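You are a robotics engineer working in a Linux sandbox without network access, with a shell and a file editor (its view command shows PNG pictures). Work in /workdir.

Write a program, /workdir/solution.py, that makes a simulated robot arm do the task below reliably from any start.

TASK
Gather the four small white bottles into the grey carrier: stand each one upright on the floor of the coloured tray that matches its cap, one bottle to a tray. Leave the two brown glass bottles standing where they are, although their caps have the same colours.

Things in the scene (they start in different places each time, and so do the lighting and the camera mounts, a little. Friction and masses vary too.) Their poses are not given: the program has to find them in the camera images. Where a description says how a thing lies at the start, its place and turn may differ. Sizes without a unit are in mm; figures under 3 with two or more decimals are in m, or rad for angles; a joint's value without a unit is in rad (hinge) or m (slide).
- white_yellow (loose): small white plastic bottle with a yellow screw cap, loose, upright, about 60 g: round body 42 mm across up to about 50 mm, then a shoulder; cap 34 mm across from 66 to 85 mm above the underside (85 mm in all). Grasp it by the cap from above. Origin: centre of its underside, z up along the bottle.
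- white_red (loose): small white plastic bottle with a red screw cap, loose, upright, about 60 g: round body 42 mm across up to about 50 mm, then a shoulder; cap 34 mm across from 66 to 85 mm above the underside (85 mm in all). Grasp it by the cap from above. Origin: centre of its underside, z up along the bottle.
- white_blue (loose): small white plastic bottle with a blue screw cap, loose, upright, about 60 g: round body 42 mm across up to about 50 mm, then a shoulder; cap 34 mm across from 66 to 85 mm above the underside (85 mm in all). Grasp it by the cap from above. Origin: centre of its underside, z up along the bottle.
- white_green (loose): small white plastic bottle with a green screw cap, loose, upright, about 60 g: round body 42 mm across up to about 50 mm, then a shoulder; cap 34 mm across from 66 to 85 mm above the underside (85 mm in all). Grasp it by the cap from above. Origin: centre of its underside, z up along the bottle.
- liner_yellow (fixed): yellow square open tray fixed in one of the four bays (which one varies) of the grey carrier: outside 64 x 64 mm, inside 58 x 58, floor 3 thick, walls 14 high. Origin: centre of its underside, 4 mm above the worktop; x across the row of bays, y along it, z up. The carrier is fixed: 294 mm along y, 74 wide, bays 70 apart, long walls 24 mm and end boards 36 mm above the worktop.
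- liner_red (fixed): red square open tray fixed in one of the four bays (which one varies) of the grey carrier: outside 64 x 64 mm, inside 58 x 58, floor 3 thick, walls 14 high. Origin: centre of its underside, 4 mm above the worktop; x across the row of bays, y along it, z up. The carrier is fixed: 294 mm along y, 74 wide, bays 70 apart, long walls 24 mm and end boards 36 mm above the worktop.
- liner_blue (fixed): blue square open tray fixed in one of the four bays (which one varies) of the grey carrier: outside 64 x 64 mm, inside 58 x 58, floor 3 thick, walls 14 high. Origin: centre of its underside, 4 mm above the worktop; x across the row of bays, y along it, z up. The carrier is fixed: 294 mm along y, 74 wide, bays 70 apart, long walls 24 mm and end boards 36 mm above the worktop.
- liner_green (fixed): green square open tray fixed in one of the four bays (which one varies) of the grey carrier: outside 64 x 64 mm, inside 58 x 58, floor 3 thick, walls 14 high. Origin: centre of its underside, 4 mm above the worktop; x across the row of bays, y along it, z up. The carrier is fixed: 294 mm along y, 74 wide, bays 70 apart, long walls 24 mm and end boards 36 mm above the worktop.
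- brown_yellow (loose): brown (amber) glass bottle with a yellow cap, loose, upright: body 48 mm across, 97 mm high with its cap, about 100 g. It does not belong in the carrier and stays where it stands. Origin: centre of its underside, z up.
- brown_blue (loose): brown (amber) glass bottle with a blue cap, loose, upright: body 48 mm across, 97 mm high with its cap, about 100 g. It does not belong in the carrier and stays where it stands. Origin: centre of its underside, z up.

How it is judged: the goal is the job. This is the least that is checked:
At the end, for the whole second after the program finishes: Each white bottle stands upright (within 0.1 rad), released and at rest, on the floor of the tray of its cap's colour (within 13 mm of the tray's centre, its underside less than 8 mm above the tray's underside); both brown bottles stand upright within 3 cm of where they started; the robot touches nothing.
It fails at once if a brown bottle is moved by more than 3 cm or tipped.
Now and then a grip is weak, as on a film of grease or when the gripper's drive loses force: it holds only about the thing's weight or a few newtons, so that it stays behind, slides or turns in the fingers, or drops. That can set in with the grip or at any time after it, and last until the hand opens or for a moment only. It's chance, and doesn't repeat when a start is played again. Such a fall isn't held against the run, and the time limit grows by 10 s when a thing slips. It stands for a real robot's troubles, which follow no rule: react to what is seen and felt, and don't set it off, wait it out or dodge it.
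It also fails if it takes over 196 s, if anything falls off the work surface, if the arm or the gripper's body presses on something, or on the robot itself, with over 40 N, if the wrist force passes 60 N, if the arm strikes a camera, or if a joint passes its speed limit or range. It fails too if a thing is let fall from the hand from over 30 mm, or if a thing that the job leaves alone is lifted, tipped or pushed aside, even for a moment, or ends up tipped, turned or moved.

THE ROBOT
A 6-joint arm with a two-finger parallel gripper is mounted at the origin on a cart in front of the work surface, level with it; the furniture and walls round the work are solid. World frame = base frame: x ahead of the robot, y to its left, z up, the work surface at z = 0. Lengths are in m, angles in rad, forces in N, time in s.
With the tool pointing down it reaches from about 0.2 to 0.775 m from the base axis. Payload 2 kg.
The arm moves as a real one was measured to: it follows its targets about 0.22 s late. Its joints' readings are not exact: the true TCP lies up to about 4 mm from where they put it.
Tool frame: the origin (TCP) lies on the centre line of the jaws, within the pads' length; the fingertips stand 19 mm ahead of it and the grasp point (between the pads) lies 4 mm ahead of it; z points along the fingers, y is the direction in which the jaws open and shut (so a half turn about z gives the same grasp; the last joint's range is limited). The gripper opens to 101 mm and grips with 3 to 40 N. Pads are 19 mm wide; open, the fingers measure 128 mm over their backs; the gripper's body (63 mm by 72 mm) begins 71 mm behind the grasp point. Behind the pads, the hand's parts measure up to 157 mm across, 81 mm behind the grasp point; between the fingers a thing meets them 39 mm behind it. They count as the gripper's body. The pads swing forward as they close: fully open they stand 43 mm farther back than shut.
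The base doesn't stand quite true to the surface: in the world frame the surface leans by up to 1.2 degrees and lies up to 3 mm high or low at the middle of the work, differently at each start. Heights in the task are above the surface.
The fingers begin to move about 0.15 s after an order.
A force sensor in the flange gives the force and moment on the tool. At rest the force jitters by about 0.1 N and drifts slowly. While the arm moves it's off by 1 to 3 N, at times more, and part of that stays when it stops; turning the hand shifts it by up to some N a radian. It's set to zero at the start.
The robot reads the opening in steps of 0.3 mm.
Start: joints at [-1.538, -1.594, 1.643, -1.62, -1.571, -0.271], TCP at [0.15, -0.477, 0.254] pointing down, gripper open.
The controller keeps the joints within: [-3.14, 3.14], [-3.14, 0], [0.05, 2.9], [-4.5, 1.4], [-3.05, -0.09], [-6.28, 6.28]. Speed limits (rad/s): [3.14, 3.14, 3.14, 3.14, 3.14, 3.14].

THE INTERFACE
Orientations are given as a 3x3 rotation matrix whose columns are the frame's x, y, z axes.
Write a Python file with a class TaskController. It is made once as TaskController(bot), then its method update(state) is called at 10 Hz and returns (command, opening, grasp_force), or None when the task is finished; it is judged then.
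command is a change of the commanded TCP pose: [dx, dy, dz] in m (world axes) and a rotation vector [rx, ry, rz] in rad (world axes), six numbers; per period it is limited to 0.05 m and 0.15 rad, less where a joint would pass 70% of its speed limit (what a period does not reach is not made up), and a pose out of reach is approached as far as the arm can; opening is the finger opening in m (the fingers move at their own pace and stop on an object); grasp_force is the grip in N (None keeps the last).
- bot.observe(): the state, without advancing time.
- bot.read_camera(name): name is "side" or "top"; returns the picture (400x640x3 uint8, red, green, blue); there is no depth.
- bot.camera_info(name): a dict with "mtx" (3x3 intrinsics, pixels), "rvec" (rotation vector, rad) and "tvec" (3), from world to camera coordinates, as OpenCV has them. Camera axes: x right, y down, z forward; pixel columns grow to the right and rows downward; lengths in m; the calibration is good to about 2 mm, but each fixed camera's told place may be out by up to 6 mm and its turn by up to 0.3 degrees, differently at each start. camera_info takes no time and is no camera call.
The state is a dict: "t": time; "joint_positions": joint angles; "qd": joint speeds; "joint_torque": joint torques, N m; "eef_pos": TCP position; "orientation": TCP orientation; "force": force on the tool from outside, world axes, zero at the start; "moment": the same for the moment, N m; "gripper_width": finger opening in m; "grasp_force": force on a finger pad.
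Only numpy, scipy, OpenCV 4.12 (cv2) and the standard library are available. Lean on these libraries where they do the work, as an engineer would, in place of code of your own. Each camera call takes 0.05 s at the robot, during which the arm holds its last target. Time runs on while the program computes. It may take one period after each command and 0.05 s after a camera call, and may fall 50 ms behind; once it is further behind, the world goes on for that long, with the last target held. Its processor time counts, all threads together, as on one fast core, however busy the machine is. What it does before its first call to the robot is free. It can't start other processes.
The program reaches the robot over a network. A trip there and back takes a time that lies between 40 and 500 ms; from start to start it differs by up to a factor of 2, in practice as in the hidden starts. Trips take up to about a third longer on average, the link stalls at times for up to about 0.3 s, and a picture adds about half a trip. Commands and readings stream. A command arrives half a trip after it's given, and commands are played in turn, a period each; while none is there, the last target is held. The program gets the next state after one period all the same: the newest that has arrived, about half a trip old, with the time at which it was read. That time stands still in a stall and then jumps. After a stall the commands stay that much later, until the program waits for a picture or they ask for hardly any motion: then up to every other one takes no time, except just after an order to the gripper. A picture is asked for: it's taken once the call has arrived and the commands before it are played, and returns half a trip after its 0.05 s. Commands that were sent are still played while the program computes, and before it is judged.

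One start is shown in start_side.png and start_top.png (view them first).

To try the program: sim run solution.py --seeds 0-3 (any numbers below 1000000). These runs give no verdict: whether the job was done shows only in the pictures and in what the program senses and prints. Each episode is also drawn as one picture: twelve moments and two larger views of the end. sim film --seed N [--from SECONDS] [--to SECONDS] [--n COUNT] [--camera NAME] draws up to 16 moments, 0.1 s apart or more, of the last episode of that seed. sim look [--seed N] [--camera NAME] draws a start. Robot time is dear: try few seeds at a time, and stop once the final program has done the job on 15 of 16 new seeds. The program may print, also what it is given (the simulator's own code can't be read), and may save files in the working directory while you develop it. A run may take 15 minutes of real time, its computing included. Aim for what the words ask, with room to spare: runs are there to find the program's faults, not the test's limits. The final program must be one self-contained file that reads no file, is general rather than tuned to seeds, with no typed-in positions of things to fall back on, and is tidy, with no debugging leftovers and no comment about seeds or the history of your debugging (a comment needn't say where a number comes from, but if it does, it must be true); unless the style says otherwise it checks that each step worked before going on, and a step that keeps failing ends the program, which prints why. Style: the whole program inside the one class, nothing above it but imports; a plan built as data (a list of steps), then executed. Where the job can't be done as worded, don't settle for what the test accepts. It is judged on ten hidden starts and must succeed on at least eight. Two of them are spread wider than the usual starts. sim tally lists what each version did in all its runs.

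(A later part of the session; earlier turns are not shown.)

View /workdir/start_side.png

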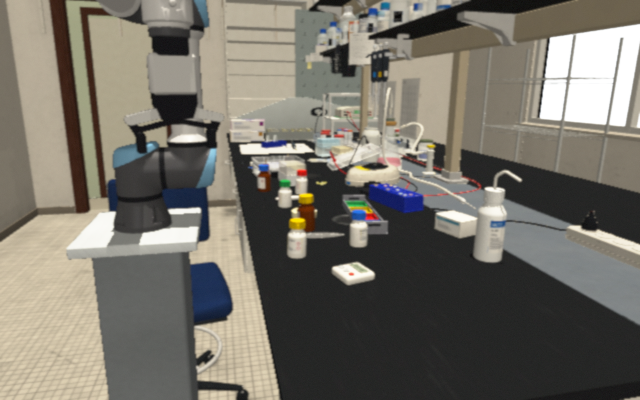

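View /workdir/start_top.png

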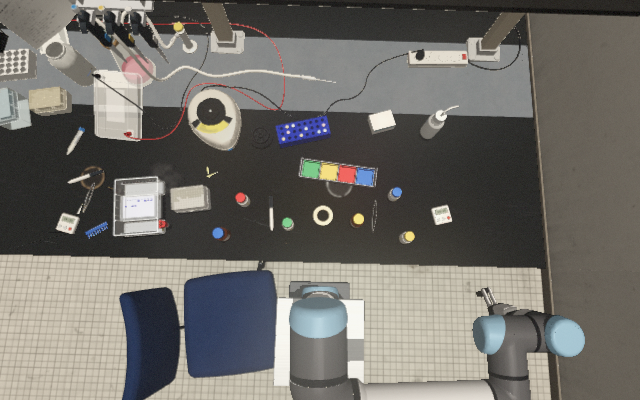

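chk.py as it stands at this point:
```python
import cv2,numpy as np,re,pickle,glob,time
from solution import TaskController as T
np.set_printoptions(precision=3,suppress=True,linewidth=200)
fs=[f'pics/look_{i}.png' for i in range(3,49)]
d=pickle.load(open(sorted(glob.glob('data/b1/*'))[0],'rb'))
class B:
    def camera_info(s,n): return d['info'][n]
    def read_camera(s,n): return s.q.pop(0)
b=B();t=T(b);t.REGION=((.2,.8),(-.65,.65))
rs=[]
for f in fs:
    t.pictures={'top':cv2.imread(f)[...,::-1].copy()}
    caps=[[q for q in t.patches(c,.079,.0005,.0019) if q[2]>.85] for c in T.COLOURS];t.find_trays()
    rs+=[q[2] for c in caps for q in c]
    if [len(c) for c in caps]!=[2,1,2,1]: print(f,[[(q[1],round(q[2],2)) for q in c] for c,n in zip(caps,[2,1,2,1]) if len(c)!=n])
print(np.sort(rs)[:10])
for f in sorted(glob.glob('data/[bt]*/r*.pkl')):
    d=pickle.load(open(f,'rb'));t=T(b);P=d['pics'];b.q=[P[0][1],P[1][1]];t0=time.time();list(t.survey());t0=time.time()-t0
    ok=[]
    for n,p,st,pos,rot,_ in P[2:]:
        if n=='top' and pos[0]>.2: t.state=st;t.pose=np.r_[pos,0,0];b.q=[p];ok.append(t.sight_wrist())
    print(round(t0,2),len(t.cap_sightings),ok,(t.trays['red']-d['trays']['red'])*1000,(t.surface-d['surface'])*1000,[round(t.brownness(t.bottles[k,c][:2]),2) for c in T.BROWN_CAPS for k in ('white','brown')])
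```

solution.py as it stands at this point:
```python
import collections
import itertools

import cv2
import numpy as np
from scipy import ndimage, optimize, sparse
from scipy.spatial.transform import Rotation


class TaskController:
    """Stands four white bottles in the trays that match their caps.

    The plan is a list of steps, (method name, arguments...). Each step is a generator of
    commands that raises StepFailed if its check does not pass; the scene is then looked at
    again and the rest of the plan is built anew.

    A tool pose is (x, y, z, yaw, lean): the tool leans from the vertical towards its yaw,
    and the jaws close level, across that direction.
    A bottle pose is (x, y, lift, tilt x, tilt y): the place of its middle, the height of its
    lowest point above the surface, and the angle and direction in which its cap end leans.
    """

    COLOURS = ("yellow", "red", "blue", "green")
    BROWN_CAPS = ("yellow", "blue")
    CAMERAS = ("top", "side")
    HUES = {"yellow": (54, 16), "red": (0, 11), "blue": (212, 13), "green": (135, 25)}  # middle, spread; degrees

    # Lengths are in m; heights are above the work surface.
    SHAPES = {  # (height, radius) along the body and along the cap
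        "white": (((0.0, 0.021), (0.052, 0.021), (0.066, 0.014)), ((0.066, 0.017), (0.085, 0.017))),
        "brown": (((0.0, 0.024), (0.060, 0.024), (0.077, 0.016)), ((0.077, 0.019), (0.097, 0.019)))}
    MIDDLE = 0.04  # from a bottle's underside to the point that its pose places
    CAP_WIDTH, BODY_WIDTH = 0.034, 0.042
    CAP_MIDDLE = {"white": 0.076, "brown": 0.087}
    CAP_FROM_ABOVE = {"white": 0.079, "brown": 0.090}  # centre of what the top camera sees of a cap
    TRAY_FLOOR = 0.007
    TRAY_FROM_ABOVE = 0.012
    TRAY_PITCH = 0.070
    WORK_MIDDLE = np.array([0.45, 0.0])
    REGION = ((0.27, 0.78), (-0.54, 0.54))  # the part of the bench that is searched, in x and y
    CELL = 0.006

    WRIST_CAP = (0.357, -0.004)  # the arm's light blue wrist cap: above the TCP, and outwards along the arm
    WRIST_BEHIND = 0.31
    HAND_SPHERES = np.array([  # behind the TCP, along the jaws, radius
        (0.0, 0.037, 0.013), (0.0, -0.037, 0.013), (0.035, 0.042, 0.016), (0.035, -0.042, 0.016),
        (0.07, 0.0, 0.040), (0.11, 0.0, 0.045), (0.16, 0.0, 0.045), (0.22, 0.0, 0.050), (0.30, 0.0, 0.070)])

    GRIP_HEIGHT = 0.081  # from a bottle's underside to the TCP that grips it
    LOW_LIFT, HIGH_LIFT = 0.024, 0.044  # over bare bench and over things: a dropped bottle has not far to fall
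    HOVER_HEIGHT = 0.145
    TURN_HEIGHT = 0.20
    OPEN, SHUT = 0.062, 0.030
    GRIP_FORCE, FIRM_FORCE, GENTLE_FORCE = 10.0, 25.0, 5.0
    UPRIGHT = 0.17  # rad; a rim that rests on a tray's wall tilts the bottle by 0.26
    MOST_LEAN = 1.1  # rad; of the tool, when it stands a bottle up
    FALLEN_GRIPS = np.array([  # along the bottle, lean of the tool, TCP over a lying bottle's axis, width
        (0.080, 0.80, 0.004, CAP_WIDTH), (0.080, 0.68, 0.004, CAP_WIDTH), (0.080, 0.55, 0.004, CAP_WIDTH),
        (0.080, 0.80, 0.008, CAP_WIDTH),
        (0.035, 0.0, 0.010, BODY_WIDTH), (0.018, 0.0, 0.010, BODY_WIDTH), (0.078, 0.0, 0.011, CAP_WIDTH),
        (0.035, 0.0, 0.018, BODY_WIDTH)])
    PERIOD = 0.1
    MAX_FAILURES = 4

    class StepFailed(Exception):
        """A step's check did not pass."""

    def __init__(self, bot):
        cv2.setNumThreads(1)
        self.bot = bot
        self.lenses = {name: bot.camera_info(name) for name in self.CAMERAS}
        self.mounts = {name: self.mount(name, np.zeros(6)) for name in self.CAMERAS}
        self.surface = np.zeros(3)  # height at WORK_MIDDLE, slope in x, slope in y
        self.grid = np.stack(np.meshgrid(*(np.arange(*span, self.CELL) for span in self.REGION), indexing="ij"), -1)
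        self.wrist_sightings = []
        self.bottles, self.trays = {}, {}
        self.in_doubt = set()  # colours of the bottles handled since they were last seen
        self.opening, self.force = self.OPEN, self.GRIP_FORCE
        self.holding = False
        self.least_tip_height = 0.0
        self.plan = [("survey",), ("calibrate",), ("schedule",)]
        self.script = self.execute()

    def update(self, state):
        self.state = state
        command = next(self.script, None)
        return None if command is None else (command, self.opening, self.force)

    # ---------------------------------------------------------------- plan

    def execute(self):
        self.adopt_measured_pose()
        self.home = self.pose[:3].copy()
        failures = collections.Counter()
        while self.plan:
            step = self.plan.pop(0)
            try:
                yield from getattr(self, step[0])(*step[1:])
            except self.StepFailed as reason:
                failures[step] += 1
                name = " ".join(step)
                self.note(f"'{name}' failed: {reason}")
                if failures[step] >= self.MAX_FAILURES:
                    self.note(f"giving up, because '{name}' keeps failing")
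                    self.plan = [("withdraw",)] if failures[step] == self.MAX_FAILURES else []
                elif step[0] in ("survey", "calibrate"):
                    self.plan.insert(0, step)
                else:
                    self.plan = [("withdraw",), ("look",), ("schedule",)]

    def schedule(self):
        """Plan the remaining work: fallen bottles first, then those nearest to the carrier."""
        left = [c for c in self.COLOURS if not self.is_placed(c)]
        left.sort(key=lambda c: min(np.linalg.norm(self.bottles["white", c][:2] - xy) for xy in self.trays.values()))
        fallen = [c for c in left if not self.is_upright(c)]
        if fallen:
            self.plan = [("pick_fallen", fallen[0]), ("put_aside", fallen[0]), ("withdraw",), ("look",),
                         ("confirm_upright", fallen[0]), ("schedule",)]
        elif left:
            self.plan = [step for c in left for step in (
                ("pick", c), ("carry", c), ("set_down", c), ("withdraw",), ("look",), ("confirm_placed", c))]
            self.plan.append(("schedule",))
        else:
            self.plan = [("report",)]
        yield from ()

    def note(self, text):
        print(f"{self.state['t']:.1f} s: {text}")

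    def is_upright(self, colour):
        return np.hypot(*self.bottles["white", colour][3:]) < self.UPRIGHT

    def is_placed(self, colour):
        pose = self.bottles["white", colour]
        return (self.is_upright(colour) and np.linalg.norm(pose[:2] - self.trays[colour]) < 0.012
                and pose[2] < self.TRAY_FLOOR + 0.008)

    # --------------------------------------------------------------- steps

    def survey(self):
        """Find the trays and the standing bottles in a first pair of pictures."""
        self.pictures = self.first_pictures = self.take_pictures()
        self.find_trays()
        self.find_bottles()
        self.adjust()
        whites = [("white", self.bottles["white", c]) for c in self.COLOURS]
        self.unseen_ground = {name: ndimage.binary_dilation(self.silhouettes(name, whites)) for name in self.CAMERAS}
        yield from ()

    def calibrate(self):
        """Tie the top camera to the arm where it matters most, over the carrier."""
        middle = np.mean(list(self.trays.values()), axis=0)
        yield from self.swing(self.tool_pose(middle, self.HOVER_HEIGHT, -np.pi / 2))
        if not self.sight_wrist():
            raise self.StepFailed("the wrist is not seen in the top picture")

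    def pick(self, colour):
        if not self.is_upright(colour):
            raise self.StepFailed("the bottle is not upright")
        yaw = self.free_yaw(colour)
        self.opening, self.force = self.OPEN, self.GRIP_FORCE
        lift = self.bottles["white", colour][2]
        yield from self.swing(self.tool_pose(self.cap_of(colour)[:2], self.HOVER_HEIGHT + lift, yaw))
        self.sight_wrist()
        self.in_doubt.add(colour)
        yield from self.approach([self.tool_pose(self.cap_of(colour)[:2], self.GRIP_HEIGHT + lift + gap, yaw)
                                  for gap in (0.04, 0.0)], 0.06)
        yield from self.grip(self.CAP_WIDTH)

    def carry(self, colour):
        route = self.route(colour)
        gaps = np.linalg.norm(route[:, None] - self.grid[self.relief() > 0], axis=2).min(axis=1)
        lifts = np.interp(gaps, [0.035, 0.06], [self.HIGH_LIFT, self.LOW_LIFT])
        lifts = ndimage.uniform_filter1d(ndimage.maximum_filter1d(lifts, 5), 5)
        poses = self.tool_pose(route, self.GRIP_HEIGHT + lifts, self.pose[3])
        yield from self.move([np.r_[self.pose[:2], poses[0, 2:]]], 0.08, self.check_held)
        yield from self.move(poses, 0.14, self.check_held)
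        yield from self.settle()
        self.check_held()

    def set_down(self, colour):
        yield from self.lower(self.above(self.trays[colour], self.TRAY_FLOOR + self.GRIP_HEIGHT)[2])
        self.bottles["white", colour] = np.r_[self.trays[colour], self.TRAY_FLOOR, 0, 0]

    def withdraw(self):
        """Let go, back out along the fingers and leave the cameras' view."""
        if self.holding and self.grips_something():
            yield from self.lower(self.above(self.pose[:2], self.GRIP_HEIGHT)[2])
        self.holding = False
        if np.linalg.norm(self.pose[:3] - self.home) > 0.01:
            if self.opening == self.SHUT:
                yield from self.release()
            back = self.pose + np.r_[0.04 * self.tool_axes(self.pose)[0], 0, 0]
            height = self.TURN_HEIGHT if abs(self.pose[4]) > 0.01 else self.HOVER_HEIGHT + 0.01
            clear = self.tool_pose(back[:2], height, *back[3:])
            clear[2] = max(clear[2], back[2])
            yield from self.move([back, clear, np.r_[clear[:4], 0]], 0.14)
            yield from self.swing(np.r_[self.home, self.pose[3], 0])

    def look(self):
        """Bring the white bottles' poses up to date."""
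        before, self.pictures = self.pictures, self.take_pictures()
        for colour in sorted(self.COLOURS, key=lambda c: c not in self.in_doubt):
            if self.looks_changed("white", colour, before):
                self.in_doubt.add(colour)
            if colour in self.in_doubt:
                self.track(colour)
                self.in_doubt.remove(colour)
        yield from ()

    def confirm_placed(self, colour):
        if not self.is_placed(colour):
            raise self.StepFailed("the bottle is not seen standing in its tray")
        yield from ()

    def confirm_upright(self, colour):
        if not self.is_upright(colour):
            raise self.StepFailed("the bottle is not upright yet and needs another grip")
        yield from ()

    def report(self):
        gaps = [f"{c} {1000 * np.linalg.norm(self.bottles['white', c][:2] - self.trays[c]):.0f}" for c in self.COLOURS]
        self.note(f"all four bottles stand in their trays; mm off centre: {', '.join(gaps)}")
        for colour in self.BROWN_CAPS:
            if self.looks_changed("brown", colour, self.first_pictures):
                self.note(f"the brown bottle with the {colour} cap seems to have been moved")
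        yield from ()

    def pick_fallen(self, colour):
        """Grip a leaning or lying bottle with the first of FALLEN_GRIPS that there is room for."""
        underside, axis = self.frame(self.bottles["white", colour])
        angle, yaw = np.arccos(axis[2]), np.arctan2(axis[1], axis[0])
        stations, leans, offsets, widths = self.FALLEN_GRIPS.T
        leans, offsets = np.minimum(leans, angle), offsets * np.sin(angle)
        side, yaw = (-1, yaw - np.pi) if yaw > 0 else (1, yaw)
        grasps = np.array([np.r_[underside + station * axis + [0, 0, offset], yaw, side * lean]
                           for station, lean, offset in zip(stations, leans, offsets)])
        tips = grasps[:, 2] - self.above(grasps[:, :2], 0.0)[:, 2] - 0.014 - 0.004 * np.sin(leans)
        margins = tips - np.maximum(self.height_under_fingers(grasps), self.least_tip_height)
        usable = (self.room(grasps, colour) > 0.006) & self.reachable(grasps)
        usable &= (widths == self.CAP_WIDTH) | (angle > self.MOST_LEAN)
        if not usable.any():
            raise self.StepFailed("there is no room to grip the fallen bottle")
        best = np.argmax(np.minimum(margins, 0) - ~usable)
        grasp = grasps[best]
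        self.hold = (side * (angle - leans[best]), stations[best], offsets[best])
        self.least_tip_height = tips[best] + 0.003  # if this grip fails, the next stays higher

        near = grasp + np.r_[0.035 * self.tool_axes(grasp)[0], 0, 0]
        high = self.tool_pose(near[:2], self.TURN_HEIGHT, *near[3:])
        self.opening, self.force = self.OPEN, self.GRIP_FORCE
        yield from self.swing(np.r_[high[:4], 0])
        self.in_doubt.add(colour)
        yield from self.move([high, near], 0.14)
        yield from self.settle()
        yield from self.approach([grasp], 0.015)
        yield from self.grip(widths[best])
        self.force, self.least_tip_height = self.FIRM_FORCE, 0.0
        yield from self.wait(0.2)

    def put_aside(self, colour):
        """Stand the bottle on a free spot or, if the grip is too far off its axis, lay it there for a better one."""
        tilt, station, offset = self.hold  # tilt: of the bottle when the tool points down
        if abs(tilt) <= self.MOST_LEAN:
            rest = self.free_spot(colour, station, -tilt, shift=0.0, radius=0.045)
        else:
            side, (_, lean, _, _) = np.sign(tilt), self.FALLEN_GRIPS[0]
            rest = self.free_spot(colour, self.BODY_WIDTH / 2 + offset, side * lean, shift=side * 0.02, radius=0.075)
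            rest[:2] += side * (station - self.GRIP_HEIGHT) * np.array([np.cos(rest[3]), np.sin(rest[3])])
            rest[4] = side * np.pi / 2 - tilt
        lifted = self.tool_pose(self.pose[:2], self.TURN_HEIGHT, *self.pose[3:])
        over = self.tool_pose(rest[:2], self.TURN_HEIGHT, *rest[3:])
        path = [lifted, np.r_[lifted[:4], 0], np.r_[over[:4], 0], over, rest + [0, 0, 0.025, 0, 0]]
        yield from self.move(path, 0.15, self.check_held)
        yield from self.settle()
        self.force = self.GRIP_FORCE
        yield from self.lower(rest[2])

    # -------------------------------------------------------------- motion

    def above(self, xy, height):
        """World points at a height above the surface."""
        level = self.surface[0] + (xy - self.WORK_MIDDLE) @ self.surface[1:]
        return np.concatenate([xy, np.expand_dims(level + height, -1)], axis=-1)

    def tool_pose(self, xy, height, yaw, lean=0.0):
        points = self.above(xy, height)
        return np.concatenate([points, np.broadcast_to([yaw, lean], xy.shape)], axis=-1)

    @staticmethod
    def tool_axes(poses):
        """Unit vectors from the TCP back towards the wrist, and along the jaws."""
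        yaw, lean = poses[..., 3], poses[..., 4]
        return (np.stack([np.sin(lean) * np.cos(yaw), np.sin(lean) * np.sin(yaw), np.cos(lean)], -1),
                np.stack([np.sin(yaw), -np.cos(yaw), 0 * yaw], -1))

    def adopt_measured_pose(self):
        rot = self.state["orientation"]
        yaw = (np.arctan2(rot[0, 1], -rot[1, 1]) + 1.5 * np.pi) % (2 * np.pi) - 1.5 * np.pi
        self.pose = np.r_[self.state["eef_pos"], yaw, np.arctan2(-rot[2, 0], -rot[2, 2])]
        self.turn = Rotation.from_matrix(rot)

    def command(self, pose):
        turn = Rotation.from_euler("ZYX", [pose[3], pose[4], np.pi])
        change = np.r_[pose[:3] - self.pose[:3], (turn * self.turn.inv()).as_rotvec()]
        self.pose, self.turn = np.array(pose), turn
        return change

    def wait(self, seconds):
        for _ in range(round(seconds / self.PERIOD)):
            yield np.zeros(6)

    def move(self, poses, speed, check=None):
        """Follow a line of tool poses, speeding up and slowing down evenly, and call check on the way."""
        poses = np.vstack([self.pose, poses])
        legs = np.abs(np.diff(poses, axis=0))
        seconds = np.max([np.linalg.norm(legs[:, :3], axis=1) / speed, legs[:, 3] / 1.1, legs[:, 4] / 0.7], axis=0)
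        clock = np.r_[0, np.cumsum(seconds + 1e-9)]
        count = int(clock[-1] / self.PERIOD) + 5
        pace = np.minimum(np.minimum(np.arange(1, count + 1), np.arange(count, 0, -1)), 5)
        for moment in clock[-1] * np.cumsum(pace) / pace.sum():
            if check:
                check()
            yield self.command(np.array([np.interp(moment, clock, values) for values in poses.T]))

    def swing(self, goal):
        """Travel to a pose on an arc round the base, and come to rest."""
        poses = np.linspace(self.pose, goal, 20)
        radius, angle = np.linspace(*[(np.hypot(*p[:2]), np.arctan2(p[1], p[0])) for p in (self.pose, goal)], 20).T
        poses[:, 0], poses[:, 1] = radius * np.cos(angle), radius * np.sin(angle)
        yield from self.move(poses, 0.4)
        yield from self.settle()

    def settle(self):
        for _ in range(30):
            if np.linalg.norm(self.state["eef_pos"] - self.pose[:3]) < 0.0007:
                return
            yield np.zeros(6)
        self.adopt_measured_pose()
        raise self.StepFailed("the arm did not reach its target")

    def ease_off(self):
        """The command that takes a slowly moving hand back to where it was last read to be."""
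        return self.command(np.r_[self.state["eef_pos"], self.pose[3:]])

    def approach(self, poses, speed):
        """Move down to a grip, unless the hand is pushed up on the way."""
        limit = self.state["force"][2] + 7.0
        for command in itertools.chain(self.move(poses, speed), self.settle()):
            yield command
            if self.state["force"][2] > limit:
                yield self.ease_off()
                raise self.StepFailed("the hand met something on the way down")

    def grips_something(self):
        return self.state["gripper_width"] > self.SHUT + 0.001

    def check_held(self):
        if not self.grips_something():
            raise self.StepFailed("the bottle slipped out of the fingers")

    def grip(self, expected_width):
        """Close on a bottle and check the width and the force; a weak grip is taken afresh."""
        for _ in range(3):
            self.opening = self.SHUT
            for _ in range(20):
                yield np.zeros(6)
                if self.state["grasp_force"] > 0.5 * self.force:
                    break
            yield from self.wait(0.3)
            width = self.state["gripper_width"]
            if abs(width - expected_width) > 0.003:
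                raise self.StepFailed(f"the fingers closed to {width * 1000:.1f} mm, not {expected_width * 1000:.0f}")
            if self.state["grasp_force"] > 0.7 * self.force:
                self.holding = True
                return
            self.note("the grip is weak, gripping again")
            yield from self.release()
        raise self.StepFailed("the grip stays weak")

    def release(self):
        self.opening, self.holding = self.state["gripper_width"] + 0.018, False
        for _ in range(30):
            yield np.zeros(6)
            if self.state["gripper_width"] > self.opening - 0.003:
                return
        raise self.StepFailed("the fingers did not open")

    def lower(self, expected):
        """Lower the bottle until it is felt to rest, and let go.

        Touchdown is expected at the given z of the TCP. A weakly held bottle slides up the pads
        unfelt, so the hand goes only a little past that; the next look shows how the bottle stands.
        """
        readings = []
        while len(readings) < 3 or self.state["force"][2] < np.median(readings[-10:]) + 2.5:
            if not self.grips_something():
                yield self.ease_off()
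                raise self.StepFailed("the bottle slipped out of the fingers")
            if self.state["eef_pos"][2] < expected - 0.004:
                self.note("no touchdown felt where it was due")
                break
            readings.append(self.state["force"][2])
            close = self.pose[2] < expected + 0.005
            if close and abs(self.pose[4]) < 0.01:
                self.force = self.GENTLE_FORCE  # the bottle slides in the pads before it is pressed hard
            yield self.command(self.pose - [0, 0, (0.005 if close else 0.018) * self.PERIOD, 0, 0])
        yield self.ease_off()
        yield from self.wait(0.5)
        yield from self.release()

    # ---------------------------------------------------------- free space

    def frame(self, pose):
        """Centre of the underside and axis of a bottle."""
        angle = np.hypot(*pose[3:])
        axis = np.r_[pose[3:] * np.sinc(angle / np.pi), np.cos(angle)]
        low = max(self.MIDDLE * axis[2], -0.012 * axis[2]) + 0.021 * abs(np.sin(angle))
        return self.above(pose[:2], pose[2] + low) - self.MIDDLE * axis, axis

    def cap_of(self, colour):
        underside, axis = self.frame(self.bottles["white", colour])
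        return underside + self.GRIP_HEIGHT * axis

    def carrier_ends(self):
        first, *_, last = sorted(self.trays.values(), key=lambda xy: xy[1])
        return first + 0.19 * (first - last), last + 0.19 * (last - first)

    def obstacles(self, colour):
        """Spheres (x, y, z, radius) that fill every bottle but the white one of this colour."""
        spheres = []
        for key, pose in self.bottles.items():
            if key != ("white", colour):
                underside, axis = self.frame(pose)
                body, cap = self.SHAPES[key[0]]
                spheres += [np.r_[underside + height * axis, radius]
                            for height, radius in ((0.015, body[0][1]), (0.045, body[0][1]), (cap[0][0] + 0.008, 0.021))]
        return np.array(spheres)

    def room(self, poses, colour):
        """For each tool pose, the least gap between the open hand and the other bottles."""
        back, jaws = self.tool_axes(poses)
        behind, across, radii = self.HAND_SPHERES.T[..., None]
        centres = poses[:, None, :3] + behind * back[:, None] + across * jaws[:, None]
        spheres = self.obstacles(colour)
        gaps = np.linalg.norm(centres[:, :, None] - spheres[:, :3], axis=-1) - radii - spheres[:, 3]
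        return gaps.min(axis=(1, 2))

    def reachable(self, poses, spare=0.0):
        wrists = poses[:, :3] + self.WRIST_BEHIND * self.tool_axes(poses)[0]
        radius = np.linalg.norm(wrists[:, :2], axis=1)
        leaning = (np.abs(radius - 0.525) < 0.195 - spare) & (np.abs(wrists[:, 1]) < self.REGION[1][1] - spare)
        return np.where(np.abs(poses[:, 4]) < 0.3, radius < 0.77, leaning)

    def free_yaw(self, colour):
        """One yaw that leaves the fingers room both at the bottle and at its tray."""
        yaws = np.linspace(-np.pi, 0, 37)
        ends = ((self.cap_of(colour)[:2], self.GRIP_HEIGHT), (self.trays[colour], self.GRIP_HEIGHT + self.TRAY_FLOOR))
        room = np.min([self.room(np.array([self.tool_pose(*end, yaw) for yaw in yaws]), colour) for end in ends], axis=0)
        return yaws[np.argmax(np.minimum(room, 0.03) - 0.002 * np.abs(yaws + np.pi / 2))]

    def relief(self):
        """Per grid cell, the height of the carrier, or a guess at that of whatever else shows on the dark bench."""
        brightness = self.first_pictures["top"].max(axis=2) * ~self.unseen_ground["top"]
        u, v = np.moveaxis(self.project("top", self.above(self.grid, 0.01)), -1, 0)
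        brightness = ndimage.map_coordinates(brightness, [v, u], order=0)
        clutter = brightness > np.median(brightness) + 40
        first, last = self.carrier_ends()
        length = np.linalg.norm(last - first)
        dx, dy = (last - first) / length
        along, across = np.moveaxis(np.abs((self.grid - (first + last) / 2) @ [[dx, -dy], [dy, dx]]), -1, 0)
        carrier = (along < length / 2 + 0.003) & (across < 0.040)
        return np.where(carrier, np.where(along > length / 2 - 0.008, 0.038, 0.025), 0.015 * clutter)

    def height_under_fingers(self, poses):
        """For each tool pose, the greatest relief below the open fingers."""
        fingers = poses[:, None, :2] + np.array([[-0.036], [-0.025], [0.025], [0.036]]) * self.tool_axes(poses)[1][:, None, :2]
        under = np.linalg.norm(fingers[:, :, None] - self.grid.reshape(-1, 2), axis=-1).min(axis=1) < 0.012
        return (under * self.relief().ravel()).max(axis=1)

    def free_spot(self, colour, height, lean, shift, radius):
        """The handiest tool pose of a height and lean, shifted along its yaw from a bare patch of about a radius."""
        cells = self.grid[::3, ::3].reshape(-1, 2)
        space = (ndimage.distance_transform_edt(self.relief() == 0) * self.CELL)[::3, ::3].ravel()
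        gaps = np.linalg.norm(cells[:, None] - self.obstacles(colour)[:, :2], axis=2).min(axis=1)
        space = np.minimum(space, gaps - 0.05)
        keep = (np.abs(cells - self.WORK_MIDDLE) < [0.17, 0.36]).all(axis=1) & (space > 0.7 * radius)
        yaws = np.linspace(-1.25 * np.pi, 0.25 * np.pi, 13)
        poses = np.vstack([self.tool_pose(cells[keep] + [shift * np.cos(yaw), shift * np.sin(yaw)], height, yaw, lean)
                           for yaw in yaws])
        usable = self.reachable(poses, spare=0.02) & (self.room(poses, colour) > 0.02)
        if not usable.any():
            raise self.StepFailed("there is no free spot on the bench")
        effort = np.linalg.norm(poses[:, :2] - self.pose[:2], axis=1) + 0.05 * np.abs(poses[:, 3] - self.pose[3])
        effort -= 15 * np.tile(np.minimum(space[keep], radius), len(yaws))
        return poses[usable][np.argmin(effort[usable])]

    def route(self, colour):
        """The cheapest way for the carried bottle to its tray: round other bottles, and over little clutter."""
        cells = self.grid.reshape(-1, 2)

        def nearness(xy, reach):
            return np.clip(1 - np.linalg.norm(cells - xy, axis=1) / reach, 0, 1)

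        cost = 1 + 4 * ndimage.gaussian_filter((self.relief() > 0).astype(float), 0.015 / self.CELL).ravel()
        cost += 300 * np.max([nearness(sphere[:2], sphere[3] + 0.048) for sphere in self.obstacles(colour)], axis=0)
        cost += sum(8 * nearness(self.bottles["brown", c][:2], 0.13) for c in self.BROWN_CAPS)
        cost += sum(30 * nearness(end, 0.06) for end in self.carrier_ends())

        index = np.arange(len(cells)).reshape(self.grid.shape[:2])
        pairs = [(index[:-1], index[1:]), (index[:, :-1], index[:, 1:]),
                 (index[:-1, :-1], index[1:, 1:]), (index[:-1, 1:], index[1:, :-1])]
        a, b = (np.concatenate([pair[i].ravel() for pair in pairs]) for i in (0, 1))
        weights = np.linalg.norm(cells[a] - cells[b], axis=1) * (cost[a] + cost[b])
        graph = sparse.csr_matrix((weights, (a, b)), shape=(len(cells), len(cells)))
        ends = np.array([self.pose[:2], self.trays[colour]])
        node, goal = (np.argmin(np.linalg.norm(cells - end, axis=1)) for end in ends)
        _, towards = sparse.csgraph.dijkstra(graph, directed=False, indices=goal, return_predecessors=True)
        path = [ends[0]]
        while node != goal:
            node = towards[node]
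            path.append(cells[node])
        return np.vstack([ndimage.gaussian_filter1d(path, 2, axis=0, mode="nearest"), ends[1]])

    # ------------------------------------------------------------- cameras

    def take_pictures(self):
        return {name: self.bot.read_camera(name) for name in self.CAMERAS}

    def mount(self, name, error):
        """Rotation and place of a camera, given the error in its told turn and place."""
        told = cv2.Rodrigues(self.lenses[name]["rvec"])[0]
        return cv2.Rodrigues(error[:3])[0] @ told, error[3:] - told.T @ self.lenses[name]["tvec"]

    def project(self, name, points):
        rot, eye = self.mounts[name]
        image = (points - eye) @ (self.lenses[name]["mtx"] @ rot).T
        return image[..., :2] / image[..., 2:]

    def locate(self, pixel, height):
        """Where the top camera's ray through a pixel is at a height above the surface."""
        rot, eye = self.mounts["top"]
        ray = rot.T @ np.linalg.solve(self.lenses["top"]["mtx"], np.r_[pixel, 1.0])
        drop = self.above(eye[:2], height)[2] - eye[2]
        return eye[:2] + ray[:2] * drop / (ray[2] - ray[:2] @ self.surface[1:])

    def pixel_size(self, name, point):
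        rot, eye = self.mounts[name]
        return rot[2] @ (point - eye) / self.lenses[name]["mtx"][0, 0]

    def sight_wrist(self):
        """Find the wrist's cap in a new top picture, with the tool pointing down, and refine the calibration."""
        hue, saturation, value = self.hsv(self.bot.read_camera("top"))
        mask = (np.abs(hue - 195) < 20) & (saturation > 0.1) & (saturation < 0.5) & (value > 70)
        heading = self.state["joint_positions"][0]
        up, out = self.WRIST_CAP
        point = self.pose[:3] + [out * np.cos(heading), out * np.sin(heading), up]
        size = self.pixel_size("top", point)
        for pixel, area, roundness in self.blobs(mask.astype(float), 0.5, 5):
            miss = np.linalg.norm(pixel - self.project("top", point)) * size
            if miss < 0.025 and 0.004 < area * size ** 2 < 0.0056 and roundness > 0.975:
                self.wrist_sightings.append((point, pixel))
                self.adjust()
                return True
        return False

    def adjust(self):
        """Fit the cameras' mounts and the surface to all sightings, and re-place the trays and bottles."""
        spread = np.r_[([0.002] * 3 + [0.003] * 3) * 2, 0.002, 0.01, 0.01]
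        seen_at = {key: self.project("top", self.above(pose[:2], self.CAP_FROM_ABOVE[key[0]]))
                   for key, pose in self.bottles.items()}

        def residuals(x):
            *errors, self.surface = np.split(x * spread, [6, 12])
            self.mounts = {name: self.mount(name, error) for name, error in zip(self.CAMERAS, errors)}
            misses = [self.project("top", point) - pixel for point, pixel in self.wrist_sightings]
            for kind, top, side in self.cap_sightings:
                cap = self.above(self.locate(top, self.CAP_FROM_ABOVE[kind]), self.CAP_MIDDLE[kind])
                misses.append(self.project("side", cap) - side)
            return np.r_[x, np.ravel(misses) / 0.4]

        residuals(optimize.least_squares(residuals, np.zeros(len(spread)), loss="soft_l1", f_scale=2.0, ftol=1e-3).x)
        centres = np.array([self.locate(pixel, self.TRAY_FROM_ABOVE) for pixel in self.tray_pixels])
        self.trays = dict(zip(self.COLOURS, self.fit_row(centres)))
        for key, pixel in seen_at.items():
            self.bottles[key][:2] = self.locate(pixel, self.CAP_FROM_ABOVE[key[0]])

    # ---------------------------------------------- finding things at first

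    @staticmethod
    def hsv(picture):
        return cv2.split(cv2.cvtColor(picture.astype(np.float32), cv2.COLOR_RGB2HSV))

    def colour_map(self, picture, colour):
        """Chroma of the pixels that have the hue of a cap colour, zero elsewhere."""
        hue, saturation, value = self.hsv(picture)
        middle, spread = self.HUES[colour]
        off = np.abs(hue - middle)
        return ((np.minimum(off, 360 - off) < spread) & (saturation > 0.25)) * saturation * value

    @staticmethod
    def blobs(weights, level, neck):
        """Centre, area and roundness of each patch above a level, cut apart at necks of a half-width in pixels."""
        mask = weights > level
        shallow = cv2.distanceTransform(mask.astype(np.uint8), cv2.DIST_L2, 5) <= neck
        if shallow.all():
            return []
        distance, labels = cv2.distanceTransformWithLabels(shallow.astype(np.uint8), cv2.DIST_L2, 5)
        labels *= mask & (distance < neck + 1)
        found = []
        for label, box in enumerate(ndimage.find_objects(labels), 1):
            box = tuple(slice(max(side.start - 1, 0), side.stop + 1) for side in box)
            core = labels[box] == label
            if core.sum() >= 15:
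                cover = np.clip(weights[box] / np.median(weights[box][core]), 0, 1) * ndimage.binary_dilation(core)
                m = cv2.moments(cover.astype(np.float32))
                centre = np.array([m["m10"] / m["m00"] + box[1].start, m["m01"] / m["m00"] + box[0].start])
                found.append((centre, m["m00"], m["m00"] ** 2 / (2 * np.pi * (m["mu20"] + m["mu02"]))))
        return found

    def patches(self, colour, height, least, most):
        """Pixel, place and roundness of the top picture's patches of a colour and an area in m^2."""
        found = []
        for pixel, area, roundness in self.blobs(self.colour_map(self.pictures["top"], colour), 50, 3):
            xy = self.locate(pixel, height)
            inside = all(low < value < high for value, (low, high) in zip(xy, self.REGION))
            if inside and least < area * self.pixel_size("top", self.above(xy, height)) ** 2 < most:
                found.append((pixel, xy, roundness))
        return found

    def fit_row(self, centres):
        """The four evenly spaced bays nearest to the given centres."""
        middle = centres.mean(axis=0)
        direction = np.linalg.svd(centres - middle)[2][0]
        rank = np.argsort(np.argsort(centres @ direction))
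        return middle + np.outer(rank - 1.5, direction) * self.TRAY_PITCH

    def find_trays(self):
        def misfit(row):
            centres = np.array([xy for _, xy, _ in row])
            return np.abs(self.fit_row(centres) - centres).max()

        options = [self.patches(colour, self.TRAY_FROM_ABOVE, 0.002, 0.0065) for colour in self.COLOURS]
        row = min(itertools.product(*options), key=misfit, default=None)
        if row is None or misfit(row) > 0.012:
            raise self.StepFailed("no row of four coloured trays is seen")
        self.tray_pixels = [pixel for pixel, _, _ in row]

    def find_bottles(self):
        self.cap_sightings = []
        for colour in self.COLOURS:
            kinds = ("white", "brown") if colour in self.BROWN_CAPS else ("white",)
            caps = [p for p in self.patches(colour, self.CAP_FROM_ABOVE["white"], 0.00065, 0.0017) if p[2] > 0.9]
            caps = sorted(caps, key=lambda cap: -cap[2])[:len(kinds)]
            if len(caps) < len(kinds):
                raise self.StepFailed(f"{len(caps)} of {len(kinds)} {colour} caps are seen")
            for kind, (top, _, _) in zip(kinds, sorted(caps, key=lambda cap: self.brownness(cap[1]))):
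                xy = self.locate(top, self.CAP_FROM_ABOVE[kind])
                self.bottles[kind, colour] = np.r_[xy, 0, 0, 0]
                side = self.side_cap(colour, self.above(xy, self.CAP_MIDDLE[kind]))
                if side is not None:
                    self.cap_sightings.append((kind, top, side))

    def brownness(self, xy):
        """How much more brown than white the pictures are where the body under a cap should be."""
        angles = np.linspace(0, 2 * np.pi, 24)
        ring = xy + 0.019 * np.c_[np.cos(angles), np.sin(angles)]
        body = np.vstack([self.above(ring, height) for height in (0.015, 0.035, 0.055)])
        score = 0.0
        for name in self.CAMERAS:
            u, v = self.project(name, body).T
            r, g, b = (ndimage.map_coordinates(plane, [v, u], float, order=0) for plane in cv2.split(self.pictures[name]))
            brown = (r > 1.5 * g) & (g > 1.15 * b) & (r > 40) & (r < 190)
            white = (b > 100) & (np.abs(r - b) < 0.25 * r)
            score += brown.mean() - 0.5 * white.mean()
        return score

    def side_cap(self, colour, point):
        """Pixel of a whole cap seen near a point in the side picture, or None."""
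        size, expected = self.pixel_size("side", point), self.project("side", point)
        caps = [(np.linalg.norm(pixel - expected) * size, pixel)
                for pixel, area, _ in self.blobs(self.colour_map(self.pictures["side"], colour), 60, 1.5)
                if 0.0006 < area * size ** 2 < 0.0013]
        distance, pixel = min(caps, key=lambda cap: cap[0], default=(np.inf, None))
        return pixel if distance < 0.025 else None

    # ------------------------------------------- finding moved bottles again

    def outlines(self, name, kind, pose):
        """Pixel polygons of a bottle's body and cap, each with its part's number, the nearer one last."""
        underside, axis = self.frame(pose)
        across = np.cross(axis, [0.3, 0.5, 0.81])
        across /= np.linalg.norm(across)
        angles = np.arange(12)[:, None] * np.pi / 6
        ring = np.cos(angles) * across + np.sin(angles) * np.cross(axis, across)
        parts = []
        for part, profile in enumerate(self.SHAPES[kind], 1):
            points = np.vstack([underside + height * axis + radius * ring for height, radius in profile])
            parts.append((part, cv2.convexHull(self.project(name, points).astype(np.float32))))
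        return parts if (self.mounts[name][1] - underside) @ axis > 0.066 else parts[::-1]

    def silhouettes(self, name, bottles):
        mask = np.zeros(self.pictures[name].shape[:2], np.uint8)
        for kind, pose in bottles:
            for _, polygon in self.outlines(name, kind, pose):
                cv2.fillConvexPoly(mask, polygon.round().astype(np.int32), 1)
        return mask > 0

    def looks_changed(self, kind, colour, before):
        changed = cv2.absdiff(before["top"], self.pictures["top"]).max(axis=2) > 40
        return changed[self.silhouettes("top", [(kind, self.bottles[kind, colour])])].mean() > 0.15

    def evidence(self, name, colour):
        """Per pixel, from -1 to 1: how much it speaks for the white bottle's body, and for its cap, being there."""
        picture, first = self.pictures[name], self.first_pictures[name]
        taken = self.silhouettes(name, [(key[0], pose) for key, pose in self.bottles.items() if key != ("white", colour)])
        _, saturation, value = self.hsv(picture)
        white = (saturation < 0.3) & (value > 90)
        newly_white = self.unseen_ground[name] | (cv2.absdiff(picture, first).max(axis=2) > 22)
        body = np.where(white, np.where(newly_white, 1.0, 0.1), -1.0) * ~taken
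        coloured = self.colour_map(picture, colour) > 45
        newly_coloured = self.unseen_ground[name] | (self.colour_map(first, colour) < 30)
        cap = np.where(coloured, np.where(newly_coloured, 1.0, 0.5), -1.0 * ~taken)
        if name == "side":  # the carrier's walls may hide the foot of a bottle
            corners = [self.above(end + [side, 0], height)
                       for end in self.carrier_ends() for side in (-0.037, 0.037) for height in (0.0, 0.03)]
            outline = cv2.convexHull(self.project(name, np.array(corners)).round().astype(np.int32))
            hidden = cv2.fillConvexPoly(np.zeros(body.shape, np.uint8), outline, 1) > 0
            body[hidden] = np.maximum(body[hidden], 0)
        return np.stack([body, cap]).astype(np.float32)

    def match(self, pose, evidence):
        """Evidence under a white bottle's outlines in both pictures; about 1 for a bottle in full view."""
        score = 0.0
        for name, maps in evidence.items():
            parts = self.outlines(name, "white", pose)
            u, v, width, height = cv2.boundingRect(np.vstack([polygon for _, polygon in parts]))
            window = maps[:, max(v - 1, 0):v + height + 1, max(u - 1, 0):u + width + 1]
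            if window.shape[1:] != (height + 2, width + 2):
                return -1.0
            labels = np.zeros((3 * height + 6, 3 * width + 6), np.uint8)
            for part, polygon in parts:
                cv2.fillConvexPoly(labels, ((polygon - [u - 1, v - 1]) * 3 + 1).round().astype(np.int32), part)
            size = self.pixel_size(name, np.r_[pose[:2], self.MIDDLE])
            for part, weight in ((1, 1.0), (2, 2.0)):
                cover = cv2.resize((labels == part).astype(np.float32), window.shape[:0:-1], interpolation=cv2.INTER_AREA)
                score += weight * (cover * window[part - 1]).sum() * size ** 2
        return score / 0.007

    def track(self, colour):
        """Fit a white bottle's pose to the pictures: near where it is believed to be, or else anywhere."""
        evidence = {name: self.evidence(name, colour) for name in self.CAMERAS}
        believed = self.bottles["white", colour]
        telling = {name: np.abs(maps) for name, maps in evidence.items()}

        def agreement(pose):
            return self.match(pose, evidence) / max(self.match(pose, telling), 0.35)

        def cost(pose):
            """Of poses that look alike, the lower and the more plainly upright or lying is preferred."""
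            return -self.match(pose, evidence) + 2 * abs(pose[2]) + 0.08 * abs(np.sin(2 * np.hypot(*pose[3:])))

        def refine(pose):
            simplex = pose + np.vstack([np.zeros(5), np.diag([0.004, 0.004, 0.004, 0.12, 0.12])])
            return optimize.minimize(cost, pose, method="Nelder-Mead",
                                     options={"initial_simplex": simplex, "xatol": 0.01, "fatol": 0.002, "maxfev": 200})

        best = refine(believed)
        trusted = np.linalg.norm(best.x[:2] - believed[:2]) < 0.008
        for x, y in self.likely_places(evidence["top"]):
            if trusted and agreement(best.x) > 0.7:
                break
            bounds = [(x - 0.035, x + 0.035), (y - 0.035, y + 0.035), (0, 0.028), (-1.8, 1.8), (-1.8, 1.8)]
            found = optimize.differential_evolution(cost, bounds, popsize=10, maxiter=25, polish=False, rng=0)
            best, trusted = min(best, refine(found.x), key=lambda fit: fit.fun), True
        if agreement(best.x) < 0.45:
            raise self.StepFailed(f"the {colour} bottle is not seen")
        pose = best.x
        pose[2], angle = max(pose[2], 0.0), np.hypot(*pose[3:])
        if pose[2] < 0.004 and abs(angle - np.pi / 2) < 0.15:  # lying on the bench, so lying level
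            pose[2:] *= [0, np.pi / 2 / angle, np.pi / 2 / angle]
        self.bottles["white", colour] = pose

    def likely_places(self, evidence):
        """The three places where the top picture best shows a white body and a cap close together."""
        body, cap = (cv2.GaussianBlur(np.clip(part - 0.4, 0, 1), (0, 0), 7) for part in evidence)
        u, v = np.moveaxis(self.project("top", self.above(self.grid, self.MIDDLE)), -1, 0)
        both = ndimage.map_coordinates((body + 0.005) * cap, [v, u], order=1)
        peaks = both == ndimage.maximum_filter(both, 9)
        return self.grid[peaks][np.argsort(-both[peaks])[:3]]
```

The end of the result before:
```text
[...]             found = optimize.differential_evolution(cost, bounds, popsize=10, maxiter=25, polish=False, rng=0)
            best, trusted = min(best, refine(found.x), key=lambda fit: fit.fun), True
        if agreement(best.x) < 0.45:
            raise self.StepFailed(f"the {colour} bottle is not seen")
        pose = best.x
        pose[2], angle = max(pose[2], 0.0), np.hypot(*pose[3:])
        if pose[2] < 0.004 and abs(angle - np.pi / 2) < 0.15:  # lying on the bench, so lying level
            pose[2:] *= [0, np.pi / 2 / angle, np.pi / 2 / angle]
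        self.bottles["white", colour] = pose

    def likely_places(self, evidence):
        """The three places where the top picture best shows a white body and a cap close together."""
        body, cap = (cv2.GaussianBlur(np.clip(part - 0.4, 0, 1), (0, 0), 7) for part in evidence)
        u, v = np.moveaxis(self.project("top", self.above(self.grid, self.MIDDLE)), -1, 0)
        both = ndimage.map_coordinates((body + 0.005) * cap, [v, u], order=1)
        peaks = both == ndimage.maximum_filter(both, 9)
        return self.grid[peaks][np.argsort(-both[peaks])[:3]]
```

```bash
cd /workdir; python3 - <<'E'
s=open('solution.py').read()
def rep(a,b,n=1):
    global s
    assert s.count(a)==n,(a,s.count(a)); s=s.replace(a,b)
rep("import collections\n","import collections\nimport contextlib\n")
rep('''                    self.plan = [("withdraw",)] if failures[step] == self.MAX_FAILURES else []
                elif step''','''                    with contextlib.suppress(self.StepFailed):
                        yield from self.withdraw()
                    return
                if step''')
rep("(-0.54, 0.54))","(-0.62, 0.54))")
rep("    WRIST_BEHIND = 0.31\n","    WRIST_BEHIND = 0.31  # from the TCP back to the middle of the wrist\n")
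rep("    OPEN, SHUT = 0.062, 0.030\n","    OPEN, SHUT = 0.062, 0.030  # the fingers reach SHUT only if nothing is between them\n")
rep('''                spheres += [np.r_[underside + height * axis, radius]
                            for height, radius in ((0.015, body[0][1]), (0.045, body[0][1]), (cap[0][0] + 0.008, 0.021))]
''','''                stack = ((0.015, body[0][1]), (0.045, body[0][1]), (cap[0][0] + 0.008, 0.021))
                spheres += [np.r_[underside + height * axis, radius] for height, radius in stack]
''')
rep('''        room = np.min([self.room(np.array([self.tool_pose(*end, yaw) for yaw in yaws]), colour) for end in ends], axis=0)
''','''        room = np.minimum(*(self.room(np.array([self.tool_pose(*end, yaw) for yaw in yaws]), colour) for end in ends))
''')
rep('''        fingers = poses[:, None, :2] + np.array([[-0.036], [-0.025], [0.025], [0.036]]) * self.tool_axes(poses)[1][:, None, :2]
''','''        jaws = self.tool_axes(poses)[1]
        fingers = poses[:, None, :2] + np.array([[-0.036], [-0.025], [0.025], [0.036]]) * jaws[:, None, :2]
''')
rep('''            r, g, b = (ndimage.map_coordinates(plane, [v, u], float, order=0) for plane in cv2.split(self.pictures[name]))
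''','''            planes = cv2.split(self.pictures[name])
            r, g, b = (ndimage.map_coordinates(plane, [v, u], float, order=0) for plane in planes)
''')
rep('''        taken = self.silhouettes(name, [(key[0], pose) for key, pose in self.bottles.items() if key != ("white", colour)])
''','''        others = [(key[0], pose) for key, pose in self.bottles.items() if key != ("white", colour)]
        taken = self.silhouettes(name, others)
''')
rep('''cv2.resize((labels == part).astype(np.float32), window.shape[:0:-1], interpolation=cv2.INTER_AREA)''','''cv2.resize(np.float32(labels == part), (width + 2, height + 2), interpolation=cv2.INTER_AREA)''')
rep('''    def fit_row(self''','''    def fit_row(self''')
open('solution.py','w').write(s)
E
awk 'length>120{print FNR}' solution.py; python3 chk.py | tail -2; time sim run solution.py --seeds 100-103
```

```text
0.61 5 [True, True] [-0.091  0.03 ] [-0.001  0.008 -0.022] [np.float64(-0.63), np.float64(0.72), np.float64(-0.65), np.float64(0.89)]
0.47 6 [True, True] [-0.02  -0.027] [-0.003 -0.016  0.006] [np.float64(-0.71), np.float64(0.69), np.float64(-0.71), np.float64(0.92)]
seed 100: ran (86.68 s, 0.08 s of it while the program computed)
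  peaks (forces smoothed over 0.04 s; joint_speed as a share of its limit): {'wrist_N': 12.61, 'joint_speed': 0.28}
  printed:
    84.4 s: all four bottles stand in their trays; mm off centre: yellow 3, red 3, blue 2, green 2
seed 101: ran (92.57 s, 1.57 s of it while the program computed)
  peaks (forces smoothed over 0.04 s; joint_speed as a share of its limit): {'wrist_N': 13.42, 'joint_speed': 0.28}
  printed:
    40.5 s: no touchdown felt where it was due
    89.9 s: all four bottles stand in their trays; mm off centre: yellow 1, red 0, blue 0, green 1
seed 102: ran (86.8 s, 0.07 s of it while the program computed)
  peaks (forces smoothed over 0.04 s; joint_speed as a share of its limit): {'wrist_N': 13.45, 'joint_speed': 0.29}
  printed:
    84.5 s: all four bottles stand in their trays; mm off centre: yellow 3, red 1, blue 1, green 2
seed 103: ran (94.46 s, 2.02 s of it while the program computed)
  peaks (forces smoothed over 0.04 s; joint_speed as a share of its limit): {'wrist_N': 13.29, 'joint_speed': 0.28}
  printed:
    17.5 s: no touchdown felt where it was due
    90.4 s: all four bottles stand in their trays; mm off centre: yellow 3, red 2, blue 8, green 2
seed 100 drawn, picture: /workdir/pics/film_30_100.png
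seed 101 drawn, picture: /workdir/pics/film_30_101.png
seed 102 drawn, picture: /workdir/pics/film_30_102.png
seed 103 drawn, picture: /workdir/pics/film_30_103.png
4 run

real	9m27.015s
user	0m0.090s
sys	0m0.034s
```

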